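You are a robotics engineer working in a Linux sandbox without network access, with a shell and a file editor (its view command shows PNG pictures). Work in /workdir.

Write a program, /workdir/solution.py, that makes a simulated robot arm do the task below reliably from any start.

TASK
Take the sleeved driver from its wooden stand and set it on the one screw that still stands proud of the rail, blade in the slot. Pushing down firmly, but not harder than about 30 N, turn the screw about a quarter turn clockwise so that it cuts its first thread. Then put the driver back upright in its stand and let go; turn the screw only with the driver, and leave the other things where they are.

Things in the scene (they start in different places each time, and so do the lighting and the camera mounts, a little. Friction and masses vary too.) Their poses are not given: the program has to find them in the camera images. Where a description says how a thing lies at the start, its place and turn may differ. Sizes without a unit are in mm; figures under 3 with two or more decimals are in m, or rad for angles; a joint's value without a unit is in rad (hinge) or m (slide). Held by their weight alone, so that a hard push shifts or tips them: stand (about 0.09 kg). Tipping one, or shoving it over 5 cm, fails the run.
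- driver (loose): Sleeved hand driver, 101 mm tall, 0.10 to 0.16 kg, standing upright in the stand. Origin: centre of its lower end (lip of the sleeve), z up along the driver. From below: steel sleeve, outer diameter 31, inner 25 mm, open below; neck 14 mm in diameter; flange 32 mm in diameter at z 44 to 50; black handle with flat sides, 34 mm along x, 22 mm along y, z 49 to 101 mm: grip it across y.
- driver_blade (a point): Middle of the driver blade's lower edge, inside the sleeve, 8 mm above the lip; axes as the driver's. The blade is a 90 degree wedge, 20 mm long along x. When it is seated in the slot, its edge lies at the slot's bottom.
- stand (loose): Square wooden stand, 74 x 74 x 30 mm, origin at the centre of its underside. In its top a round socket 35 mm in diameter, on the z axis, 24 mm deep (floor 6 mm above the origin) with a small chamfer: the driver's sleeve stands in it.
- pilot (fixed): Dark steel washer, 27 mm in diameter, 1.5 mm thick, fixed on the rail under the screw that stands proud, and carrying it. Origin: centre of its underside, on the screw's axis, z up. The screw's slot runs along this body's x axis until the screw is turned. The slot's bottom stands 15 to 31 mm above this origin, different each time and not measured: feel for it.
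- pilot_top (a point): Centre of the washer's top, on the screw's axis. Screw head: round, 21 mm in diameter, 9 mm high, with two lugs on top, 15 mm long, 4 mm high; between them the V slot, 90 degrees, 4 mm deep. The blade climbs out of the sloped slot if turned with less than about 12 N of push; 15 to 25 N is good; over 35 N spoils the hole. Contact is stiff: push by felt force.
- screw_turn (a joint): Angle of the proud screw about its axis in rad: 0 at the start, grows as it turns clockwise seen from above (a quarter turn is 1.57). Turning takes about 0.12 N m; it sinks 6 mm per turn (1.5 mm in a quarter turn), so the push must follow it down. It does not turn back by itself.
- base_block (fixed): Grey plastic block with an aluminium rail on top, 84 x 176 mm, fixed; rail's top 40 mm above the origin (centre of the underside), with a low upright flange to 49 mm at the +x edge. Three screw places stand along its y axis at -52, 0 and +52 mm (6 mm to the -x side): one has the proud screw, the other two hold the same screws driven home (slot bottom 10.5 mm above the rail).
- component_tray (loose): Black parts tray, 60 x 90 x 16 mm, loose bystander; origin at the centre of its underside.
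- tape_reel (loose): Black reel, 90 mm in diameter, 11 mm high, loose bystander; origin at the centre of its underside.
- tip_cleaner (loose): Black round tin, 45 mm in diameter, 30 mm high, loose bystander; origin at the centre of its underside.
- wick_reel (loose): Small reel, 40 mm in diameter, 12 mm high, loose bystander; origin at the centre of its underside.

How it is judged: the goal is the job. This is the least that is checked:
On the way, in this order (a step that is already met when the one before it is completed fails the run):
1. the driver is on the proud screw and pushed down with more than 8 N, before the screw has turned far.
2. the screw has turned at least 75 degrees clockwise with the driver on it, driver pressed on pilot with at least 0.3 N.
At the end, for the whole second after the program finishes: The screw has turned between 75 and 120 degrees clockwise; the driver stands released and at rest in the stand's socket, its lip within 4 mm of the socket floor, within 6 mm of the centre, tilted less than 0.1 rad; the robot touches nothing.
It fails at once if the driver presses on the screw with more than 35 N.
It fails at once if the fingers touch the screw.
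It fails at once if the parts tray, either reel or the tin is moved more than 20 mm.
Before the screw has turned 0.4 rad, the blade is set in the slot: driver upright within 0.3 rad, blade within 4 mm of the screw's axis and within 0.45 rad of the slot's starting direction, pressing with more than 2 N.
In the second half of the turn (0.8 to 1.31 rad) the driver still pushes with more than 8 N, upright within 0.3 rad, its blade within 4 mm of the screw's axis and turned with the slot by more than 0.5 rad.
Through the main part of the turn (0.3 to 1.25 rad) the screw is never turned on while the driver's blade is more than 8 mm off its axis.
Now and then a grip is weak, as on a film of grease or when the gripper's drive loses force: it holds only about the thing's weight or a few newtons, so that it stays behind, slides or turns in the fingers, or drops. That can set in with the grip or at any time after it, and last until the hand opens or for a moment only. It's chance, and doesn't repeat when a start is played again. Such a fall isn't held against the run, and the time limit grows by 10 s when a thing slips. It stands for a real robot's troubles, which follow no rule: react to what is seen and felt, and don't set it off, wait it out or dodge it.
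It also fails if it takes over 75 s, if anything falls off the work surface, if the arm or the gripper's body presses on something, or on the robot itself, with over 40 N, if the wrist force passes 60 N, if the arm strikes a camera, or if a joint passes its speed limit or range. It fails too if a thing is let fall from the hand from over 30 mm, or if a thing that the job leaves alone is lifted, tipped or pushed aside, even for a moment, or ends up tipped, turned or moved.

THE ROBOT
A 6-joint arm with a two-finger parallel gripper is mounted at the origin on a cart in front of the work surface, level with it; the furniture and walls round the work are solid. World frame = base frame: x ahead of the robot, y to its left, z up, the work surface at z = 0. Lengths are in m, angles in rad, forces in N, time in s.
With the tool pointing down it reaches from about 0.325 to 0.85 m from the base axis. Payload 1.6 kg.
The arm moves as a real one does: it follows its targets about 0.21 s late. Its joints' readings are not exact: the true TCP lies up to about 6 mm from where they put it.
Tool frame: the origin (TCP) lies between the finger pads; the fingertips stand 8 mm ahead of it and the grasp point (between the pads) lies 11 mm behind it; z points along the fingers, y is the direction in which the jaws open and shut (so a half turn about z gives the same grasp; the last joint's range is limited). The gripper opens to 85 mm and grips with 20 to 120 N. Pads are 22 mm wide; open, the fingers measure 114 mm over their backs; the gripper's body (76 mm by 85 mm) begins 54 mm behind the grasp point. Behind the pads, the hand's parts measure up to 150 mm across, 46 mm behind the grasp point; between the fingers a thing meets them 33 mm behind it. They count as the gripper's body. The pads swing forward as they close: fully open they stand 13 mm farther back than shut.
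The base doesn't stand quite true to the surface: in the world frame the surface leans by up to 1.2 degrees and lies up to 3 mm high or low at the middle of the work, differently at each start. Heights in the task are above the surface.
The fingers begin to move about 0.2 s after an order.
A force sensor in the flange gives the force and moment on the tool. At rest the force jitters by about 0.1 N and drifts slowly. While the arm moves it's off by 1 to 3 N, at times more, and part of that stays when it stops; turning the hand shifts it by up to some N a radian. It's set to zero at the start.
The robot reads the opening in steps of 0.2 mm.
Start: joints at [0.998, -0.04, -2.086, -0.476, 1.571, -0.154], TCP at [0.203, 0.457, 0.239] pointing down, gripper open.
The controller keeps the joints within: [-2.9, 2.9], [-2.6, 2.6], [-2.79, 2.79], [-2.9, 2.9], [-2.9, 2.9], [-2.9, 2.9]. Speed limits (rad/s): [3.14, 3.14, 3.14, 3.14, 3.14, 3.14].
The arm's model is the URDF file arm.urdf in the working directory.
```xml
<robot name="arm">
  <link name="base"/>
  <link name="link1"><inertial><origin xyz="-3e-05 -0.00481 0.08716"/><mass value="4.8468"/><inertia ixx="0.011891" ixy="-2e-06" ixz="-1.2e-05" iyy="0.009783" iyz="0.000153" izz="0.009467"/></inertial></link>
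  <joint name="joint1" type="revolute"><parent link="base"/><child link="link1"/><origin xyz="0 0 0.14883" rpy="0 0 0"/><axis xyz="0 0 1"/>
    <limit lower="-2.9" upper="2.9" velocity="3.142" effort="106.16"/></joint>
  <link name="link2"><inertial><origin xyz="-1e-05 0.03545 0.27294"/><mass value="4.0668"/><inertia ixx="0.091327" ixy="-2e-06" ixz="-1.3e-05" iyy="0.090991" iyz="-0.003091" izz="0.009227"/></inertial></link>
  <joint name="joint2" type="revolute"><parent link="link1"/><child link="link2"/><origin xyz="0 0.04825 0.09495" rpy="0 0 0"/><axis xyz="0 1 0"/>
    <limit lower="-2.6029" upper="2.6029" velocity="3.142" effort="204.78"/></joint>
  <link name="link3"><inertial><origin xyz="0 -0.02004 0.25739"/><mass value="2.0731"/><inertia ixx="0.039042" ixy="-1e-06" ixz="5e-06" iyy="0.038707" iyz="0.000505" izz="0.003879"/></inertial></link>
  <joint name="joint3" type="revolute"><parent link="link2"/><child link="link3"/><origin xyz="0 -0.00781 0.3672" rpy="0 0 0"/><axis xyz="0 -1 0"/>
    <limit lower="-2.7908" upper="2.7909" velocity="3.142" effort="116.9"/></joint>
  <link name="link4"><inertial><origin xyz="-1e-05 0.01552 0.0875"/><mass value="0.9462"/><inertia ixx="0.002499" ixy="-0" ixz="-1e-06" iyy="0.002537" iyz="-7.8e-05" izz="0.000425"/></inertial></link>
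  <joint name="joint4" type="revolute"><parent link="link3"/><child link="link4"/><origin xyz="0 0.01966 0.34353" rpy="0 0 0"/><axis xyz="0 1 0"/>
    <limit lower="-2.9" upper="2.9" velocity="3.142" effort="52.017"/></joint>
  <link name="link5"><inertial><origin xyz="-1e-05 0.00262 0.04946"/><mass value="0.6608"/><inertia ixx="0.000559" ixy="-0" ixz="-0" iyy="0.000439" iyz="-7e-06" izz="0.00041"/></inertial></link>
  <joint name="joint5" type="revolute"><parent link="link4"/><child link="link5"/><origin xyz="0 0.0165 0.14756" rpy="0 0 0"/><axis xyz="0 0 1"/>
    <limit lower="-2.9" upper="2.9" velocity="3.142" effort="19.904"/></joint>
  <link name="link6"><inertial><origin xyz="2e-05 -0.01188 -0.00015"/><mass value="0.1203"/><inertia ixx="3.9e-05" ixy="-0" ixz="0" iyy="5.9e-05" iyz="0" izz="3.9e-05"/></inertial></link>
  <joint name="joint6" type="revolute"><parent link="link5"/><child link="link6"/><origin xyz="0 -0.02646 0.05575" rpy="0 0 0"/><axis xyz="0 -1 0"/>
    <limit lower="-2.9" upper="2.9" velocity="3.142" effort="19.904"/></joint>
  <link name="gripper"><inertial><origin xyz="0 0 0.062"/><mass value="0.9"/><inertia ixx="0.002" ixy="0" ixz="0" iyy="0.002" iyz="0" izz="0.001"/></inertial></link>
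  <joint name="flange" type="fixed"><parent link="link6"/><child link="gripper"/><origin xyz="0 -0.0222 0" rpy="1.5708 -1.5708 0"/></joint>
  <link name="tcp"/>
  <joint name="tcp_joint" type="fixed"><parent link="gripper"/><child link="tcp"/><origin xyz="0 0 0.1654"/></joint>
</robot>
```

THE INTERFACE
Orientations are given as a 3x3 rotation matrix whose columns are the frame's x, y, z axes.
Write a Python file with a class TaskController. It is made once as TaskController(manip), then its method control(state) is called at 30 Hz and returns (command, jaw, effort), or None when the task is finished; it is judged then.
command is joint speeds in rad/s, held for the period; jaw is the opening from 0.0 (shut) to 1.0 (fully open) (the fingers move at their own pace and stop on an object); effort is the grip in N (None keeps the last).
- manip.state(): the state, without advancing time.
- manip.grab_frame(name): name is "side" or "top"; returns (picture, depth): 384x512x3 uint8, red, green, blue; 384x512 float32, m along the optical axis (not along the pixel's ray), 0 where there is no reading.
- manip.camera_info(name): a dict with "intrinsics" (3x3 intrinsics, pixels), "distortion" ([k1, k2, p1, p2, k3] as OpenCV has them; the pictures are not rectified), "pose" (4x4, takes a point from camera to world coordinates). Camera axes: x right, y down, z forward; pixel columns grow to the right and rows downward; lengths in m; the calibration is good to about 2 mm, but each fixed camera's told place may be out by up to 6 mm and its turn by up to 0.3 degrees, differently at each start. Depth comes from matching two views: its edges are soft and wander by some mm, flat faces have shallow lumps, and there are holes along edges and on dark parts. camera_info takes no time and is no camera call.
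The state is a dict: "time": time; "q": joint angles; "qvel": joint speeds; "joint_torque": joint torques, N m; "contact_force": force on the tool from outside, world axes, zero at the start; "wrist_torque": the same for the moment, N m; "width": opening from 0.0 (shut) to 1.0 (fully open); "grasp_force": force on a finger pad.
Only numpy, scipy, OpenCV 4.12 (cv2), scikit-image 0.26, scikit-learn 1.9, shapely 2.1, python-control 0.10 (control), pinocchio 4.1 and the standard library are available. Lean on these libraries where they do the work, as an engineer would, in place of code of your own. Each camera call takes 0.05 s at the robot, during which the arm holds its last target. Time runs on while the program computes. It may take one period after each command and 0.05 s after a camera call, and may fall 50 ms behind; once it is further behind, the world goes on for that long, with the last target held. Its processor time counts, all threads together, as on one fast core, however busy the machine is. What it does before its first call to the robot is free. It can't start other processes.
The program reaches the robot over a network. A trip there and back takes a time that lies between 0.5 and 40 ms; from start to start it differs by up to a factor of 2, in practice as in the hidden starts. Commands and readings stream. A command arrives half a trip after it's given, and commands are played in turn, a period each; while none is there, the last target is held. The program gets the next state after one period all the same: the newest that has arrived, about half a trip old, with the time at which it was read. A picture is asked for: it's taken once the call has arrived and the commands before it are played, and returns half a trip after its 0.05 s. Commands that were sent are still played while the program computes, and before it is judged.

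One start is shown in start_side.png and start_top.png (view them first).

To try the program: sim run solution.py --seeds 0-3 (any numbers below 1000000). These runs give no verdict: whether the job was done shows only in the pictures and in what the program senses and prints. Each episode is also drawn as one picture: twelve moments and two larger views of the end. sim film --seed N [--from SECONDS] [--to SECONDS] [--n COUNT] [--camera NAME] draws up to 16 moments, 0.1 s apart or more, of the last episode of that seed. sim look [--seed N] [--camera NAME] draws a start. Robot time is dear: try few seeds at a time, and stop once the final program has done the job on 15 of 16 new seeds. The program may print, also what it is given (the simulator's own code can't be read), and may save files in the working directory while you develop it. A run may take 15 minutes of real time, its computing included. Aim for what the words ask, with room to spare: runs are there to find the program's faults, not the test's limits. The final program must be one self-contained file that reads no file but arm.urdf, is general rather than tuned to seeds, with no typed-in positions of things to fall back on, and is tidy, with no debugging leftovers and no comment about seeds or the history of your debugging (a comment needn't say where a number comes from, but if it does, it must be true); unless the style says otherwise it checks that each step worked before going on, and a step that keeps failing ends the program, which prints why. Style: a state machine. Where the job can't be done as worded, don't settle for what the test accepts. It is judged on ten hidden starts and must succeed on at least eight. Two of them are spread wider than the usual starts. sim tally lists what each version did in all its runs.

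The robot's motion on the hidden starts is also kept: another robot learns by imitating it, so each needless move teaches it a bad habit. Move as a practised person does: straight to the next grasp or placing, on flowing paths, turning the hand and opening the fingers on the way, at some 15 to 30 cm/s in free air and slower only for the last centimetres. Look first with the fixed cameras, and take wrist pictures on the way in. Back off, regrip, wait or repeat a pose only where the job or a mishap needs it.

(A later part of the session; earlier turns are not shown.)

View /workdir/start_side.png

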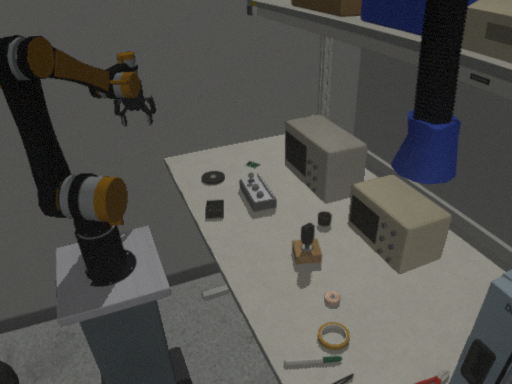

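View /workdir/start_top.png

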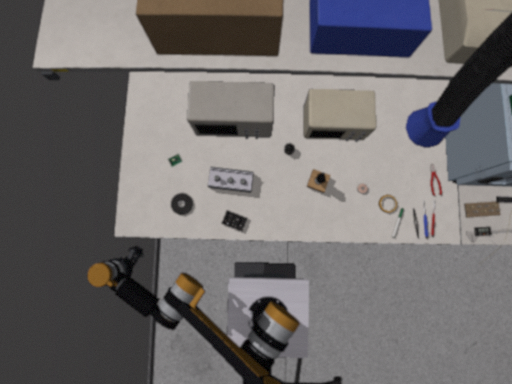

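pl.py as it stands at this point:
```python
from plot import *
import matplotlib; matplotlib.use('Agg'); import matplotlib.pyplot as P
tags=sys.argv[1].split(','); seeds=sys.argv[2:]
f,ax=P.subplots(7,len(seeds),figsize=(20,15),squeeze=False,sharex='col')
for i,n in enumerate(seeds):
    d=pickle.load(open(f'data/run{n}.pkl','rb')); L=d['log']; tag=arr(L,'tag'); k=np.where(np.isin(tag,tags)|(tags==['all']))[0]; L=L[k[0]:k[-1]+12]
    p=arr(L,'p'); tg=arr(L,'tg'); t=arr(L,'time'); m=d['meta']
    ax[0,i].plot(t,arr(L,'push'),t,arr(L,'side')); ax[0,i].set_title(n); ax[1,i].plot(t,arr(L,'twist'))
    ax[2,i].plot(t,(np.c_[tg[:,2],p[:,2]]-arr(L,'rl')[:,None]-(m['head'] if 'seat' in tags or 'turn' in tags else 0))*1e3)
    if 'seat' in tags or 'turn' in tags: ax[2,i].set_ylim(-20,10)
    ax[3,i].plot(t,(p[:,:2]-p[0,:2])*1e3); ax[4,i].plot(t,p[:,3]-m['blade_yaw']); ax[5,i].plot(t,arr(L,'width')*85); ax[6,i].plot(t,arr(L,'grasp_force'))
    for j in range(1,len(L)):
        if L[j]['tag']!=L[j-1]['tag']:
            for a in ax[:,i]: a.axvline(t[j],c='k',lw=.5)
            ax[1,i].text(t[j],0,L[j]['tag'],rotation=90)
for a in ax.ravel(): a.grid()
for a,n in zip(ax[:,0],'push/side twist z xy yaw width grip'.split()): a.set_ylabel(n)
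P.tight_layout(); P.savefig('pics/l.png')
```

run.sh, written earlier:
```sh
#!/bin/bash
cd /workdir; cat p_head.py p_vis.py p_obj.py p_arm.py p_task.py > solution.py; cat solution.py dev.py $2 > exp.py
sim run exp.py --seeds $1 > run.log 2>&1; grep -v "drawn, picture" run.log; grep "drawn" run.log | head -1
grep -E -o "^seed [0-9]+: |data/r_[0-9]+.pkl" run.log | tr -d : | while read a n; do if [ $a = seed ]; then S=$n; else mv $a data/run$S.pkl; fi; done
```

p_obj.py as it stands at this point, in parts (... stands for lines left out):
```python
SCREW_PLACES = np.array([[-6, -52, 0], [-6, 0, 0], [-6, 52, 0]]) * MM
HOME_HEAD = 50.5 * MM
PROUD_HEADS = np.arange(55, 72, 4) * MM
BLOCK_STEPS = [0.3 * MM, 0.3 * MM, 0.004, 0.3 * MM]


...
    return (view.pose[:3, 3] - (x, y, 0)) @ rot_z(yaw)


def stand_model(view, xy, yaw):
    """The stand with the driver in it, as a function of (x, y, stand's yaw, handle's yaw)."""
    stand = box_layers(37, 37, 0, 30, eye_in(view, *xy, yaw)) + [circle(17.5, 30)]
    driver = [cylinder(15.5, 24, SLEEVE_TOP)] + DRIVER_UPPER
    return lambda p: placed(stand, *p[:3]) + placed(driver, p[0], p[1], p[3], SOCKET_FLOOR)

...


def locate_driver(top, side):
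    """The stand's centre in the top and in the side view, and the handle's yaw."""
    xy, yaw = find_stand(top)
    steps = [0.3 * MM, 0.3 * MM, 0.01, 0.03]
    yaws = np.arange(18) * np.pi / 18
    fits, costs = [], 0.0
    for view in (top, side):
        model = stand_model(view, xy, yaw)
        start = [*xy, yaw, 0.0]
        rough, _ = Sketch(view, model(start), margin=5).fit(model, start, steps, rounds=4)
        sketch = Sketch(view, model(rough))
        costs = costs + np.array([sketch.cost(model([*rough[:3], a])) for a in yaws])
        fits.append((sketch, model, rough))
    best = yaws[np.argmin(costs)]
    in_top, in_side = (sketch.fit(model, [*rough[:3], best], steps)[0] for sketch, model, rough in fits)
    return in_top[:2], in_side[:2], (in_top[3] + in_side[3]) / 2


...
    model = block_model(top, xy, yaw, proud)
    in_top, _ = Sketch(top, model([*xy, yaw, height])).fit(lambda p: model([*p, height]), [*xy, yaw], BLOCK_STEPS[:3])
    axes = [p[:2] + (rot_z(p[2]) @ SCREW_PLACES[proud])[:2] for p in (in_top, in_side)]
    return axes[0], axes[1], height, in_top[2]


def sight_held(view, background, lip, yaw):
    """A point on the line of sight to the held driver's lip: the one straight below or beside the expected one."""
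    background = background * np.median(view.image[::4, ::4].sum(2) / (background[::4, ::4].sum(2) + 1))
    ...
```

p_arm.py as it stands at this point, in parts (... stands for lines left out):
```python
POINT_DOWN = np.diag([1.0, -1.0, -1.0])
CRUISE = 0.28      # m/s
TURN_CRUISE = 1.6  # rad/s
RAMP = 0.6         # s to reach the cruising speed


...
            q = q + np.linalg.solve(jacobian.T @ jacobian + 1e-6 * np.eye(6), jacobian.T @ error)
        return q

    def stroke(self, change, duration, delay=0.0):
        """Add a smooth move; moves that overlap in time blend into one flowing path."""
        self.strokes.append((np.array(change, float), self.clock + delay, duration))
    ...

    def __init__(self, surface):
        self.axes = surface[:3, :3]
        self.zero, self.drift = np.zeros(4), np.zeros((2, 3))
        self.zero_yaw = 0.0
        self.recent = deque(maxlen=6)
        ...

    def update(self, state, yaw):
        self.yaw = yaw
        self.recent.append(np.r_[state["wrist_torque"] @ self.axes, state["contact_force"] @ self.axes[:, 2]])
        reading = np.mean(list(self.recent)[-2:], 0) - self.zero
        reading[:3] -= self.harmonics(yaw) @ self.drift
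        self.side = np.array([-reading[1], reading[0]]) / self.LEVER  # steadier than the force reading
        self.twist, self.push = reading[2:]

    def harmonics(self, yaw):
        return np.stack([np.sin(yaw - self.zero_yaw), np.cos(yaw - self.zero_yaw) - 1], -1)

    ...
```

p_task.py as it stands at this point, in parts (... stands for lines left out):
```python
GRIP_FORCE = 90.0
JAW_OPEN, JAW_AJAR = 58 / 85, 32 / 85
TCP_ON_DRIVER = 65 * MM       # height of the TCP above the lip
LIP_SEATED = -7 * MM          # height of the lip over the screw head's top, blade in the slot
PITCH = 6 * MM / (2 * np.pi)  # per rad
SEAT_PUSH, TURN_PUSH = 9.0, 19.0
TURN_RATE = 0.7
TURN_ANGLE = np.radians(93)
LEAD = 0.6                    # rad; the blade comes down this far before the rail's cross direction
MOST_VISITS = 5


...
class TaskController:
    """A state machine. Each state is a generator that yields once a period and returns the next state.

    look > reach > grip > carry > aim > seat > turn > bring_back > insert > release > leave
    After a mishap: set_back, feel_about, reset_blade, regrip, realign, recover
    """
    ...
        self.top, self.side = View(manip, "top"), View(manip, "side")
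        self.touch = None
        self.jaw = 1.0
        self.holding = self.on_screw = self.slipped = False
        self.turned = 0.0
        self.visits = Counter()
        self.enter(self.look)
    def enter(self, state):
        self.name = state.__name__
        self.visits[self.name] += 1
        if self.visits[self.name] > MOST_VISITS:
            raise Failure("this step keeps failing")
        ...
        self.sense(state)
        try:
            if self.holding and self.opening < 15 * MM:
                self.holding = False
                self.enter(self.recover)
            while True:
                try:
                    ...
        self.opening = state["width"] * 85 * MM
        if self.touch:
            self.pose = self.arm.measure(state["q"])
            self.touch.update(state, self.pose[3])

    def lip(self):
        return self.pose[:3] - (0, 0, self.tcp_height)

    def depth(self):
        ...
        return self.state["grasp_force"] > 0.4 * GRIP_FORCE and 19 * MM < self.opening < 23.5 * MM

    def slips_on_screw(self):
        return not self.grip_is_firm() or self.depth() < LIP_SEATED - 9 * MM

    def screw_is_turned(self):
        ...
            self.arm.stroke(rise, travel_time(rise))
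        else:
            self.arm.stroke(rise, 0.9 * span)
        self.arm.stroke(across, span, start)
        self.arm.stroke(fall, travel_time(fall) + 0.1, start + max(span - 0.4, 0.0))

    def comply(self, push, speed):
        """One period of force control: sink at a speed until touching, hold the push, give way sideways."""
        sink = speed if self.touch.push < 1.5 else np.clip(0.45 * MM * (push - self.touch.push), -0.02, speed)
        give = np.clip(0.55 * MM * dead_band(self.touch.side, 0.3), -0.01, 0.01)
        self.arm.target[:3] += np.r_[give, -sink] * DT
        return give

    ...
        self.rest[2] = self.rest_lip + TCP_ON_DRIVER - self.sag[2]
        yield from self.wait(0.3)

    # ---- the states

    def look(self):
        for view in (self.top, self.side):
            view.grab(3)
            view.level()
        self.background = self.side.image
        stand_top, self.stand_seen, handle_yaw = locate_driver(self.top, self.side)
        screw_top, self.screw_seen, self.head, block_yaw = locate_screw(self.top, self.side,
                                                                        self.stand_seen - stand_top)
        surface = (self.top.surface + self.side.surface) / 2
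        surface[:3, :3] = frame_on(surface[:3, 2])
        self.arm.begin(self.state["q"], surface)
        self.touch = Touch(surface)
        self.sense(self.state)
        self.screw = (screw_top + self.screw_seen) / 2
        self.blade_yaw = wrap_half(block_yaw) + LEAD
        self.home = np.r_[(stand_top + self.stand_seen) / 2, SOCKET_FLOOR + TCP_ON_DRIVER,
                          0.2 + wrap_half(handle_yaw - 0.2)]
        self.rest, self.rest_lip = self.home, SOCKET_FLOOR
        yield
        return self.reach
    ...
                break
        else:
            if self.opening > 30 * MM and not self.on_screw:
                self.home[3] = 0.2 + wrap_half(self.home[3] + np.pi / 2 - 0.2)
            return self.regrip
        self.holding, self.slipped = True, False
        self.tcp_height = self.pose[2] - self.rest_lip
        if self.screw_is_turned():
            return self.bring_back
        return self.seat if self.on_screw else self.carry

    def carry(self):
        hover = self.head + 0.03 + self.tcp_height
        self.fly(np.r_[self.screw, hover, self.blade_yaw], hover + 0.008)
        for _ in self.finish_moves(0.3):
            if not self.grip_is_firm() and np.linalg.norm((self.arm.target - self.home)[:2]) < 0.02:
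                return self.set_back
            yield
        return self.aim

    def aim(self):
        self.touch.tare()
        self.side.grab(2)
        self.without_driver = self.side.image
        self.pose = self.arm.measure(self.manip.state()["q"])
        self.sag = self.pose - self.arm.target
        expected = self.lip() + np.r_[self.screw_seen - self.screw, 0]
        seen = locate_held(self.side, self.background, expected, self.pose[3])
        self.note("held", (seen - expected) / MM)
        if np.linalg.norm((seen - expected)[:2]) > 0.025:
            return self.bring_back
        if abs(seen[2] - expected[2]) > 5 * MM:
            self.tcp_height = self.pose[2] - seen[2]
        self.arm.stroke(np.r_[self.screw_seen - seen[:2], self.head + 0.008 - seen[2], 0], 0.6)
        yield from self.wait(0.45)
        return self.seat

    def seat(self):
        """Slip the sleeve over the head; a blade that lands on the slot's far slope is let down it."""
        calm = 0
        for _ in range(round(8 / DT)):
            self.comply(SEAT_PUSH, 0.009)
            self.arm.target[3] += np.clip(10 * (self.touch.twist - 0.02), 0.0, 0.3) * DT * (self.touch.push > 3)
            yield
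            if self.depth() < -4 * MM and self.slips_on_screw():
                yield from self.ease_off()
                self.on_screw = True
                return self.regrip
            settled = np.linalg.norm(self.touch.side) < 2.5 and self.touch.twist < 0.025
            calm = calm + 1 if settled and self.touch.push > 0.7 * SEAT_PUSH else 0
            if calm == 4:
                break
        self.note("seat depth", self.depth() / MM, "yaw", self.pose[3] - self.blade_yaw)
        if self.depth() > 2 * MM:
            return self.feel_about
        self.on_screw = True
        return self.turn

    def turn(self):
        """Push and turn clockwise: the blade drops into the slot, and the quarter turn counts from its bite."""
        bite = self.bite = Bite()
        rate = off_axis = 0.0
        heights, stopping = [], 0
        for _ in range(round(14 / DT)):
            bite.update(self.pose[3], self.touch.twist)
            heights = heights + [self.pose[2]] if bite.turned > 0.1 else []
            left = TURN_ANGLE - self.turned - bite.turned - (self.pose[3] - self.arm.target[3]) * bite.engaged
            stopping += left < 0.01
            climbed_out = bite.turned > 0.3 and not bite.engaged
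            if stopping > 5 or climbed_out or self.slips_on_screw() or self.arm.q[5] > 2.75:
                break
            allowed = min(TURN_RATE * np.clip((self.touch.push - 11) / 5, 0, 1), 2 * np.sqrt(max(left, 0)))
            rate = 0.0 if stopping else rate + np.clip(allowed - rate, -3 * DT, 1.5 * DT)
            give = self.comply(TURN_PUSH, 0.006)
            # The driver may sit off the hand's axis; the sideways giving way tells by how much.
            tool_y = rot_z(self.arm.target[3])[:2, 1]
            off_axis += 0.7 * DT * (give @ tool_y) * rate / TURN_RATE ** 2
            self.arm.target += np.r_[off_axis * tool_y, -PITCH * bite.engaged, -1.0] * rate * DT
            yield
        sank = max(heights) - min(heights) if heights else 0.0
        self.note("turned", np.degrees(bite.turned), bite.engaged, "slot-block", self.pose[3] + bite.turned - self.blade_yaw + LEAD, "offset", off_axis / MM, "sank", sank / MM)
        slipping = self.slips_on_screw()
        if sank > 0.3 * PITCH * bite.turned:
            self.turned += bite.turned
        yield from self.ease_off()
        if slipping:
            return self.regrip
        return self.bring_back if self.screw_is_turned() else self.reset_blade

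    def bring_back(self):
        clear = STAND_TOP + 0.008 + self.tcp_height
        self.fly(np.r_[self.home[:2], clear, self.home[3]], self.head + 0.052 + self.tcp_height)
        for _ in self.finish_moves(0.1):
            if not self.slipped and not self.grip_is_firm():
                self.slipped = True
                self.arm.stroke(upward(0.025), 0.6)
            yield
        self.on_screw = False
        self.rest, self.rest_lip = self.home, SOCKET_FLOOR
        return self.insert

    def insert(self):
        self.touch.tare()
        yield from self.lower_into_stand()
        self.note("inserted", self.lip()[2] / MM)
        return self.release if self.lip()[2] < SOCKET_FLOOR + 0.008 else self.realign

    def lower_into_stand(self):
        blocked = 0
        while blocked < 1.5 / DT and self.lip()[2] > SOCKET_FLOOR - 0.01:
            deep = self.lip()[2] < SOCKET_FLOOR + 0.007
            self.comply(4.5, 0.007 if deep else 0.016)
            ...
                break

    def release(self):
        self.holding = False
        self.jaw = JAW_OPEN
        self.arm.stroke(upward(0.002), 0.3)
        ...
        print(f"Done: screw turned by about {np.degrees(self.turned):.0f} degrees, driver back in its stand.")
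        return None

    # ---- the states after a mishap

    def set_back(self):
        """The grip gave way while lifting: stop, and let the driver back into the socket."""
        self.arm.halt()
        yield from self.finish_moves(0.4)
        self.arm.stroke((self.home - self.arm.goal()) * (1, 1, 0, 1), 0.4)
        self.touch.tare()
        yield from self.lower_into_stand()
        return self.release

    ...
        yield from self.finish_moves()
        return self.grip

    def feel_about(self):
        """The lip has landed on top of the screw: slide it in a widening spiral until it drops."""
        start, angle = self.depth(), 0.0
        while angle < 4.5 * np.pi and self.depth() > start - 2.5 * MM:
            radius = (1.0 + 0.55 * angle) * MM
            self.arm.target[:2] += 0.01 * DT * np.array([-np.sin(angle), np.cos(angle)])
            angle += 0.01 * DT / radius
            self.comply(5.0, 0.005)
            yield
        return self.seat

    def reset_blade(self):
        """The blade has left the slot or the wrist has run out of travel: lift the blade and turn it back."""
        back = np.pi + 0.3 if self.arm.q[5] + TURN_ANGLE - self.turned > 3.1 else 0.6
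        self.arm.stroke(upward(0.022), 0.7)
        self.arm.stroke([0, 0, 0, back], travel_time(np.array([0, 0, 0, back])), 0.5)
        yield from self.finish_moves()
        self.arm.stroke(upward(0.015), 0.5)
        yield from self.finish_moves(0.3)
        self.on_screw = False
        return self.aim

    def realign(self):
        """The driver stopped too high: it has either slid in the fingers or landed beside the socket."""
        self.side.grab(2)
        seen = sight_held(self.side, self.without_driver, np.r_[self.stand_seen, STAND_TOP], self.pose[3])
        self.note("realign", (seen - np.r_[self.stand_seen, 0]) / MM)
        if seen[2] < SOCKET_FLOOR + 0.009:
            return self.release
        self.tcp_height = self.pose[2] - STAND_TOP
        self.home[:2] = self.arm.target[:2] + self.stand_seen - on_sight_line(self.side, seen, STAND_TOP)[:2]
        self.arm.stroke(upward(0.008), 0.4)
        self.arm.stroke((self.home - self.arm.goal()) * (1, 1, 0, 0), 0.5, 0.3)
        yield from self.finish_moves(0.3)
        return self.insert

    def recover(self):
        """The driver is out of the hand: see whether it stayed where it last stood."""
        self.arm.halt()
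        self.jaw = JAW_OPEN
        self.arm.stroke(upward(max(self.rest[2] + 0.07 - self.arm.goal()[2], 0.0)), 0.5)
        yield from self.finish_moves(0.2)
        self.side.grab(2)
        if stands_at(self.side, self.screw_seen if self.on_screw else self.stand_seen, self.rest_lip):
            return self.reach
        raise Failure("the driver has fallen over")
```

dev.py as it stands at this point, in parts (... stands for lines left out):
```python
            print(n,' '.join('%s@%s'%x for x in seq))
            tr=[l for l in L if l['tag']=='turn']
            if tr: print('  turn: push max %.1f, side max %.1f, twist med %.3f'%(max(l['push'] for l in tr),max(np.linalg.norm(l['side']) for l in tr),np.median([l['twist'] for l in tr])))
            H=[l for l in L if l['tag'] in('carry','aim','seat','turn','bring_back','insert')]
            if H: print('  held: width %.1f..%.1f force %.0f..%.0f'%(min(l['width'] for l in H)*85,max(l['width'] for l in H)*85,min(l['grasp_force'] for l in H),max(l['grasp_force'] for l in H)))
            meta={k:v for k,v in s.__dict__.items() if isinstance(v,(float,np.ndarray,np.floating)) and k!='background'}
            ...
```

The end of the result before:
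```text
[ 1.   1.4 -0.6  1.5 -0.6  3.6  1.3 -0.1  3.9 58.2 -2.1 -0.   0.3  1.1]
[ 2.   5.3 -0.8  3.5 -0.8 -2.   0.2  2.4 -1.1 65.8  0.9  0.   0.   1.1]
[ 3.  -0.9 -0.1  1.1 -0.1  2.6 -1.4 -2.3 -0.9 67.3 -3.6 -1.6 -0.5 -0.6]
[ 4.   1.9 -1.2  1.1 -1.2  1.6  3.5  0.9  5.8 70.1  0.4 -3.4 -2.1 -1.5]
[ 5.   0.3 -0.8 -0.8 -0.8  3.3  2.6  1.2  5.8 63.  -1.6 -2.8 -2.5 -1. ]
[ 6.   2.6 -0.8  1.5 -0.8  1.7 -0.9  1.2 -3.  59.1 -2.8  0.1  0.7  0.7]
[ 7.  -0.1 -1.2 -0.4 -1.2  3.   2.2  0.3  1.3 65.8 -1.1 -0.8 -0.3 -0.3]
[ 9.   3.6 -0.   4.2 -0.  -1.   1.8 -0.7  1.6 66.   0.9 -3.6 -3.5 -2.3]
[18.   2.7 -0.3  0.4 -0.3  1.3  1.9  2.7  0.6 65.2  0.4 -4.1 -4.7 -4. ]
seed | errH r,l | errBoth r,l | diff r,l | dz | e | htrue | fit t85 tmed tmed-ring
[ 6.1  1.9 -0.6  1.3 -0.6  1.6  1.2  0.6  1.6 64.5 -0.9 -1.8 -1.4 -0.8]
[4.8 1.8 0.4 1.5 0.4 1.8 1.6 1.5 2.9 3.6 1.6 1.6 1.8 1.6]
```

```bash
cd /workdir; python3 - <<'E'
def sub(s,a,b):
    assert a in s, a
    return s.replace(a,b)
def cut(s,a,b,new):
    i=s.index(a); j=s.index(b,i); return s[:i]+new+s[j:]
s=open('p_obj.py').read()
s=sub(s,"    return axes[0], axes[1], height, in_top[2]\n","    return axes[0], axes[1], (height + tops[proud]) / 2 + HEAD_BIAS, in_top[2]\n")
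s=sub(s,"BLOCK_STEPS = [","HEAD_BIAS = 1.3 * MM   # the cameras put the head this much lower than it is felt to be\nRANGE_BIAS = 2.3 * MM  # and this much nearer to the side camera\nBLOCK_STEPS = [")
s=sub(s,"def sight_held(",'''def screw_as_aimed_at(side, in_side, by_top):
    """The screw's axis in the side view. Along that camera's line of sight the top camera judges better."""
    ahead = (in_side - side.pose[:2, 3]) / np.linalg.norm(in_side - side.pose[:2, 3])
    return in_side + ahead * (0.6 * (by_top - in_side) @ ahead + RANGE_BIAS)


def locate_empty_stand(view, xy, yaw):
    layers = stand_layers(view, xy, yaw)
    params = [*xy, yaw]
    for margin in (5, 3):
        sketch = Sketch(view, placed(layers, *params), margin)
        params, _ = sketch.fit(lambda p: placed(layers, *p), params, STAND_STEPS[:3])
    return params[:2]


def sight_held(''')
s=sub(s,"def stand_model(",'''def stand_layers(view, xy, yaw):
    return box_layers(37, 37, 0, 30, eye_in(view, *xy, yaw)) + [circle(17.5, 30)]


def stand_model(''')
s=sub(s,"    stand = box_layers(37, 37, 0, 30, eye_in(view, *xy, yaw)) + [circle(17.5, 30)]\n","    stand = stand_layers(view, xy, yaw)\n")
s=sub(s,"    steps = [0.3 * MM, 0.3 * MM, 0.01, 0.03]\n","").replace("start, steps, rounds=4","start, STAND_STEPS, rounds=4").replace("best], steps)","best], STAND_STEPS)")
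s=sub(s,"BLOCK_STEPS = [","STAND_STEPS = [0.3 * MM, 0.3 * MM, 0.01, 0.03]\nBLOCK_STEPS = [")
s=sub(s,"return in_top[:2], in_side[:2], (","return in_top[:2], in_side[:2], in_side[2], (").replace("in the side view, and the handle","in the side view, its yaw, and the handle")
open('p_obj.py','w').write(s)

s=open('p_arm.py').read()
s=sub(s,"    def stroke(",'''    def wrist_at(self, pose):
        """The last joint's angle at a pose."""
        q = self.q
        for share in np.linspace(0.1, 1.0, 10):
            q = self.solve(self.target + share * (pose - self.target), q)
        return q[5]

    def stroke(''')
s=sub(s,"RAMP = 0.6 ","NEAREST = 0.36     # m from the base axis that a path may pass\nWRIST_LIMIT = 2.85\nRAMP = 0.6 ")
s=sub(s,"        self.recent.append(np.r_[state[\"wrist_torque\"] @ self.axes, state[\"contact_force\"] @ self.axes[:, 2]])","        self.recent.append(np.r_[state[\"wrist_torque\"] @ self.axes, state[\"contact_force\"] @ self.axes])")
s=sub(s,"np.zeros(4), np.zeros((2, 3))","np.zeros(6), np.zeros((2, 3))")
s=sub(s,"self.twist, self.push = reading[2:]\n","self.twist, self.push = reading[2], reading[5]\n")
s=sub(s,"    def harmonics(",'''    def toward_contact(self):
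        """Level direction from the driver's axis to where its lip is pressed; holds at the yaw of the last tare."""
        reading = np.mean(self.recent, 0) - self.zero
        offset = np.array([-reading[1], reading[0]]) - self.LEVER * reading[3:5]
        return offset / (np.linalg.norm(offset) + 1e-9)

    def harmonics(''')
open('p_arm.py','w').write(s)

s=open('p_task.py').read()
s=sub(s,"import","import") if 'import' in s else s
s=sub(s,"LIP_SEATED = -7 * MM ","LIP_SEATED = -8 * MM ")
s=sub(s,"SEAT_PUSH, TURN_PUSH = 9.0, 19.0","SEAT_PUSH, TURN_PUSH = 8.0, 19.0")
s=cut(s,"LEAD = 0.6","MOST_VISITS","LEAD = -0.12                  # rad from the block's x axis at which the blade comes down\n")
s=sub(s,"seat > turn >","seat > find_slot > turn >")
s=sub(s,"        self.arm.stroke(across, span, start)\n",'''        self.arm.stroke(across, span, start)
        share = -(here[:2] @ across[:2]) / (across[:2] @ across[:2] + 1e-9)
        nearest = here[:2] + share * across[:2]
        if 0.15 < share < 0.85 and np.linalg.norm(nearest) < NEAREST:
            bow = np.r_[nearest * (NEAREST / np.linalg.norm(nearest) - 1), 0, 0]
            self.arm.stroke(bow, share * span, start)
            self.arm.stroke(-bow, (1 - share) * span, start + share * span)
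''')
s=cut(s,"        stand_top, self.stand_seen,","        surface = (",'''        stand_top, stand_side, self.stand_yaw, handle_yaw = locate_driver(self.top, self.side)
        screw_top, screw_side, self.head, block_yaw = locate_screw(self.top, self.side, stand_side - stand_top)
        self.stand_seen = stand_side
        self.screw_seen = screw_as_aimed_at(self.side, screw_side, screw_top + stand_side - stand_top)
''')
s=cut(s,"        self.screw = (screw_top","        self.rest, self.rest_lip = self.home",'''        self.screw = (screw_top + screw_side) / 2
        self.blade_yaw = wrap_half(block_yaw) + LEAD
        if self.arm.wrist_at(np.r_[self.screw, 0.15, self.blade_yaw]) > 0.95:
            self.blade_yaw += np.pi
        self.home = self.grasp_pose((stand_top + stand_side) / 2, SOCKET_FLOOR, handle_yaw)
''')
s=sub(s,"    # ---- the states\n",'''    def grasp_pose(self, xy, lip_height, handle_yaw):
        """Of the two ways to take the handle, the one that costs the wrist the least turning."""
        between = (self.arm.target[3] + self.blade_yaw) / 2 - 0.3
        pose = np.r_[xy, lip_height + TCP_ON_DRIVER, between + wrap_half(handle_yaw - between)]
        wrist = self.arm.wrist_at(pose)
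        if abs(wrist) > WRIST_LIMIT - 0.1:
            pose[3] += np.pi * np.sign(wrist)
        return pose

    # ---- the states
''')
s=sub(s,"self.home[3] = 0.2 + wrap_half(self.home[3] + np.pi / 2 - 0.2)","self.home = self.rest = self.grasp_pose(self.home[:2], SOCKET_FLOOR, self.home[3] + np.pi / 2)")
s=sub(s,"        self.holding, self.slipped = True, False\n","        self.holding, self.shifted = True, self.on_screw\n")
s=sub(s,"self.on_screw = self.slipped = False\n","self.on_screw = False\n        self.shifted = False  # the driver no longer sits in the hand as it did when it left the stand\n        self.weak_for = 0\n")
s=sub(s,"            self.touch.update(state, self.pose[3])\n","""            self.touch.update(state, self.pose[3])
        self.weak_for = self.weak_for + 1 if self.holding and not self.grip_is_firm() else 0
        self.shifted |= self.weak_for > 0
""")
s=sub(s,"return not self.grip_is_firm() or self.depth() < LIP_SEATED - 9 * MM","return self.weak_for > 0 or self.depth() < LIP_SEATED - 5 * MM")
s=sub(s,"""            if not self.grip_is_firm() and np.linalg.norm((self.arm.target - self.home)[:2]) < 0.02:
""","""            from_stand = self.arm.target - self.home
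            if self.weak_for > (0 if from_stand[2] < 0.04 else 6) and np.linalg.norm(from_stand[:2]) < 0.05:
""")
s=sub(s,"self.without_driver = self.side.image","self.stand_empty = copy(self.side)")
s=sub(s,"            self.tcp_height = self.pose[2] - seen[2]\n","            self.tcp_height, self.shifted = self.pose[2] - seen[2], True\n")
s=sub(s,"""> 0.025:
            return self.bring_back""","""> 0.025:
            self.shifted = True
            return self.bring_back""")
s=cut(s,"    def seat(self):","            bite.update(",'''    def seat(self):
        """Slip the sleeve over the screw's head."""
        calm = 0
        for _ in range(round(6 / DT)):
            self.comply(SEAT_PUSH, 0.009)
            yield
            landed = self.depth() < -4 * MM and self.touch.push > 3 or self.depth() < LIP_SEATED - MM
            if landed and self.slips_on_screw():
                self.on_screw = True
                return self.regrip
            calm = calm + 1 if self.touch.push > 0.75 * SEAT_PUSH and np.linalg.norm(self.touch.side) < 3 else 0
            if calm == 3:
                break
        self.note("seat depth", self.depth() / MM, "twist", self.touch.twist * 100)
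        if self.depth() > -2 * MM and self.visits["feel_about"] < 3:
            return self.feel_about
        self.on_screw = True
        return self.find_slot

    def find_slot(self):
        """Turn back under a light push until the blade bears on the slot's flank.

        A firm push on top of the lugs can work the screw round unfelt, so none is used before this.
        """
        rate = 0.0
        found = self.touch.twist < -0.022
        while not found:
            if self.slips_on_screw():
                return self.regrip
            if self.arm.q[5] < -WRIST_LIMIT:
                return self.reset_blade
            rate = min(rate + 2 * DT, 0.5 if self.touch.push > 5 else 0.15)
            self.comply(SEAT_PUSH, 0.006)
            self.arm.target[3] += rate * DT
            yield
            found = self.touch.twist < -0.035 and self.depth() < -4.5 * MM
        self.note("found", self.depth() / MM, "yaw", self.pose[3] - self.blade_yaw)
        return self.turn

    def turn(self):
        """Push firmly and turn clockwise; the quarter turn counts from the blade's bite."""
        bite = self.bite = Bite()
        rate = off_axis = 0.0
        start, heights, stopping = self.pose[3], [], 0
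        for _ in range(round(12 / DT)):
''')
s=sub(s,"""            climbed_out = bite.turned > 0.3 and not bite.engaged
            if stopping > 5 or climbed_out or self.slips_on_screw() or self.arm.q[5] > 2.75:
""","""            out_of_slot = not bite.engaged and (bite.turned > 0.3 or start - self.pose[3] > 0.8)
            if stopping > 5 or out_of_slot or self.slips_on_screw() or self.arm.q[5] > WRIST_LIMIT:
""")
s=cut(s,"        slipping = self.slips_on_screw()","    def lower_into_stand",'''        if sank > 0.3 * PITCH * bite.turned:
            self.turned += bite.turned
        if self.slips_on_screw():
            return self.regrip
        return self.bring_back if self.screw_is_turned() else self.reset_blade

    def bring_back(self):
        if self.on_screw:
            yield from self.ease_off()
        clear = STAND_TOP + 0.008 + self.tcp_height
        self.fly(np.r_[self.home[:2], clear, self.home[3]], self.head + 0.052 + self.tcp_height)
        raised = False
        for _ in self.finish_moves(0.1):
            if self.weak_for and not raised:
                raised = True
                self.arm.stroke(upward(0.03), 0.6)
            yield
        self.on_screw = False
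        self.rest, self.rest_lip = self.home, SOCKET_FLOOR
        return self.realign if self.shifted else self.insert

    def insert(self):
        self.touch.tare()
        yield from self.lower_into_stand()
        self.note("inserted", self.lip()[2] / MM)
        return self.release if self.lip()[2] < SOCKET_FLOOR + 0.012 else self.realign

''')
s=sub(s,"while blocked < 1.5 / DT and","while blocked < 0.8 / DT and")
s=sub(s,"""        self.arm.stroke((self.home - self.arm.goal()) * (1, 1, 0, 1), 0.4)
        self.touch.tare()
""","""        self.touch.tare()
        change = self.home - self.arm.goal()
        change[2] = min(change[2] + 0.04, 0.0)
        self.arm.stroke(change, travel_time(change))
        yield from self.finish_moves()
""")
s=sub(s,"""        self.holding = False
        self.jaw = JAW_AJAR""","""        if self.holding:
            yield from self.ease_off()
        self.holding = False
        self.jaw = JAW_AJAR""")
s=sub(s,"""        if self.screw_is_turned():
            return self.bring_back
        return self.seat if self.on_screw else self.carry""","""        if not self.on_screw:
            return self.carry
        return self.bring_back if self.screw_is_turned() else self.seat""")
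s=cut(s,"    def feel_about(","    def recover(",'''    def feel_about(self):
        """The lip has caught on the screw's head: slide it toward the contact until it drops."""
        direction, start = self.touch.toward_contact(), self.depth()
        self.note("feel", direction)
        for _ in self.wait(0.8):
            self.comply(5.0, 0.005)
            self.arm.target[:2] += 0.005 * DT * direction
            yield
            if self.depth() < start - MM or self.touch.side @ direction < -3:
                break
        return self.seat

    def reset_blade(self):
        """The blade is out of the slot or the wrist is out of travel: lift the driver and set it anew."""
        yield from self.ease_off()
        wrist = self.arm.q[5]
        back = -np.pi if wrist < -2.5 else np.pi if wrist + TURN_ANGLE - self.turned > WRIST_LIMIT else 0.3
        change = np.array([0, 0, 0, back])
        self.arm.stroke(upward(0.038), 0.9)
        self.arm.stroke(change, travel_time(change), 0.5)
        yield from self.finish_moves(0.3)
        self.on_screw = False
        return self.aim

    def realign(self):
        """The driver has shifted in the fingers or stopped too high: look at it, and steer it over the socket."""
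        yield from self.wait(0.2)
        self.side.grab(2)
        socket = locate_empty_stand(self.stand_empty, self.stand_seen, self.stand_yaw)
        expected = np.r_[socket, self.lip()[2]]
        if self.touch.push > 2 and self.visits["insert"]:
            seen = sight_held(self.side, self.stand_empty.image, np.r_[socket, STAND_TOP], self.pose[3])
            if seen[2] < SOCKET_FLOOR + 0.009:
                return self.release
            seen = on_sight_line(self.side, seen, STAND_TOP)
        else:
            seen = locate_held(self.side, self.stand_empty.image, expected, self.pose[3])
        self.note("realign", (seen - expected) / MM, "stand moved", (socket - self.stand_seen) / MM)
        self.tcp_height = self.pose[2] - seen[2]
        self.home[:2] = self.arm.target[:2] + socket - seen[:2]
        rise = STAND_TOP + 0.007 - seen[2]
        self.arm.stroke(upward(rise), 0.5, 0.2 * (rise < 0))
        self.arm.stroke((self.home - self.arm.goal()) * (1, 1, 0, 0), 0.5, 0.3 * (rise > 0))
        yield from self.finish_moves(0.2)
        return self.insert

''')
open('p_task.py','w').write(s)
s=open('p_head.py').read(); s=sub(s,"deque\n","deque\nfrom copy import copy\n"); open('p_head.py','w').write(s)
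s=open('ev.py').read(); s=sub(s,"a,b,hy=","a,b,_,hy="); open('ev.py','w').write(s)
E
sed -i "s/'seat','turn','bring_back'/'seat','find_slot','turn','bring_back'/" dev.py
./run.sh 0,9,19-22 | cut -c1-250; python3 pl.py seat,turn 0 9 19 20 21 22
```

View /workdir/pics/l.png

```text
seed 0: ran (23.14 s, 0.23 s of it while the program computed)
  peaks (forces smoothed over 0.04 s; joint_speed as a share of its limit): {'wrist_N': 18.38, 'joint_speed': 0.64}
  printed:
      7.6 held [ 2.15 -2.88 -0.06]
      10.8 seat depth -6.85 twist -6.3
      10.8 found -6.85 yaw -0.0
      14.4 turned 91.28 1.0 slot-block -0.35 offset 0.88 sank 1.25
      20.4 inserted 5.99
    Done: screw turned by about 91 degrees, driver back in its stand.
    data/r_85649.pkl look@0.0 reach@0.6 grip@4.2 carry@4.7 aim@7.6 seat@8.1 turn@10.8 bring_back@14.4 insert@17.8 release@20.4 leave@20.7
      turn: push max 20.2, side max 3.3, twist med 0.124
      held: width 21.0..21.0 force 88..90
seed 9: ran (23.74 s, 0.27 s of it while the program computed)
  peaks (forces smoothed over 0.04 s; joint_speed as a share of its limit): {'wrist_N': 17.6, 'joint_speed': 0.66}
  printed:
      7.8 held [-1.1   0.18  0.09]
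      10.2 seat depth -5.78 twist 5.29
      11.7 found -8.04 yaw 0.46
      15.1 turned 90.92 1.0 slot-block 0.26 offset -0.35 sank 1.39
      21.0 inserted 5.98
    Done: screw turned by about 91 degrees, driver back in its stand.
    data/r_534085.pkl look@0.0 reach@0.6 grip@4.5 carry@5.0 aim@7.8 seat@8.3 find_slot@10.2 turn@11.7 bring_back@15.1 insert@18.4 release@21.0 leave@21.3
      turn: push max 19.8, side max 2.7, twist med 0.127
      held: width 21.0..21.0 force 88..90
seed 19: ran (23.62 s, 0.22 s of it while the program computed)
  peaks (forces smoothed over 0.04 s; joint_speed as a share of its limit): {'wrist_N': 19.15, 'joint_speed': 0.64}
  printed:
      7.7 held [-1.1  -0.03 -0.36]
      11.2 seat depth -8.03 twist 3.45
      11.7 found -8.38 yaw 0.1
      15.1 turned 90.73 1.0 slot-block -0.06 offset -1.22 sank 1.29
      20.9 inserted 5.99
    Done: screw turned by about 91 degrees, driver back in its stand.
    data/r_9201618.pkl look@0.0 reach@0.6 grip@4.5 carry@5.0 aim@7.7 seat@8.3 find_slot@11.2 turn@11.7 bring_back@15.1 insert@18.3 release@20.9 leave@21.2
      turn: push max 20.4, side max 3.9, twist med 0.088
      held: width 21.0..21.0 force 88..92
seed 20: ran (28.03 s, 0.29 s of it while the program computed)
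  peaks (forces smoothed over 0.04 s; joint_speed as a share of its limit): {'wrist_N': 20.26, 'joint_speed': 0.61}
  printed:
      8.0 held [ -0.53   1.17 -22.11]
      13.1 seat depth -8.01 twist 5.69
      14.7 found -10.11 yaw 0.46
      18.2 turned 90.93 1.0 slot-block 0.24 offset 0.33 sank 1.34
      21.5 realign [-4.05 -2.52  0.45] stand moved [ 0.53 -0.97]
      25.3 inserted 3.92
    Done: screw turned by about 91 degrees, driver back in its stand.
    data/r_9600054.pkl look@0.0 reach@0.6 grip@4.9 carry@5.4 aim@8.0 seat@8.6 regrip@11.1 grip@12.2 seat@12.6 find_slot@13.1 turn@14.7 bring_back@18.2 realign@21.3 insert@22.5 release@25.3 leave@25.6
      turn: push max 22.0, side max 4.7, twist med 0.116
      held: width 21.0..21.0 force 87..89
seed 21: ran (27.34 s, 0.2 s of it while the program computed)
  peaks (forces smoothed over 0.04 s; joint_speed as a share of its limit): {'wrist_N': 28.77, 'joint_speed': 0.38}
  printed:
      7.7 held [0.97 0.07 0.92]
      12.8 seat depth -8.13 twist -5.89
      12.8 found -8.13 yaw -0.0
      14.4 turned 23.88 0.0 slot-block -0.36 offset -2.4 sank 1.3
      16.2 held [  0.28   0.35 -10.96]
    Stopped in state 'grip': this step keeps failing
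    data/r_579334.pkl look@0.0 reach@0.5 grip@4.2 carry@4.7 aim@7.7 seat@8.2 regrip@10.7 grip@11.7 seat@12.1 turn@12.8 reset_blade@14.4 aim@16.2 seat@16.7 regrip@19.3 grip@20.3 regrip@21.5 grip@22.2 regrip@23.4 grip@24.1 regrip@25.3 grip@26.0
      turn: push max 28.7, side max 8.0, twist med 0.128
      held: width 21.0..21.1 force 85..88
seed 22: ran (24.14 s, 0.27 s of it while the program computed)
  peaks (forces smoothed over 0.04 s; joint_speed as a share of its limit): {'wrist_N': 22.67, 'joint_speed': 0.44}
  printed:
      8.1 held [ 1.37 -6.05 -0.43]
      10.6 seat depth -5.83 twist 5.62
      12.1 found -7.92 yaw 0.44
      15.4 turned 91.17 1.0 slot-block 0.28 offset 2.98 sank 0.84
      21.4 inserted 6.01
    Done: screw turned by about 91 degrees, driver back in its stand.
    data/r_991391.pkl look@0.0 reach@0.6 grip@4.7 carry@5.3 aim@8.1 seat@8.6 find_slot@10.6 turn@12.1 bring_back@15.4 insert@18.7 release@21.4 leave@21.7
      turn: push max 23.9, side max 6.8, twist med 0.144
      held: width 21.0..21.0 force 88..91
6 run
seed 0 drawn, picture: /workdir/pics/film_52_0.png
```

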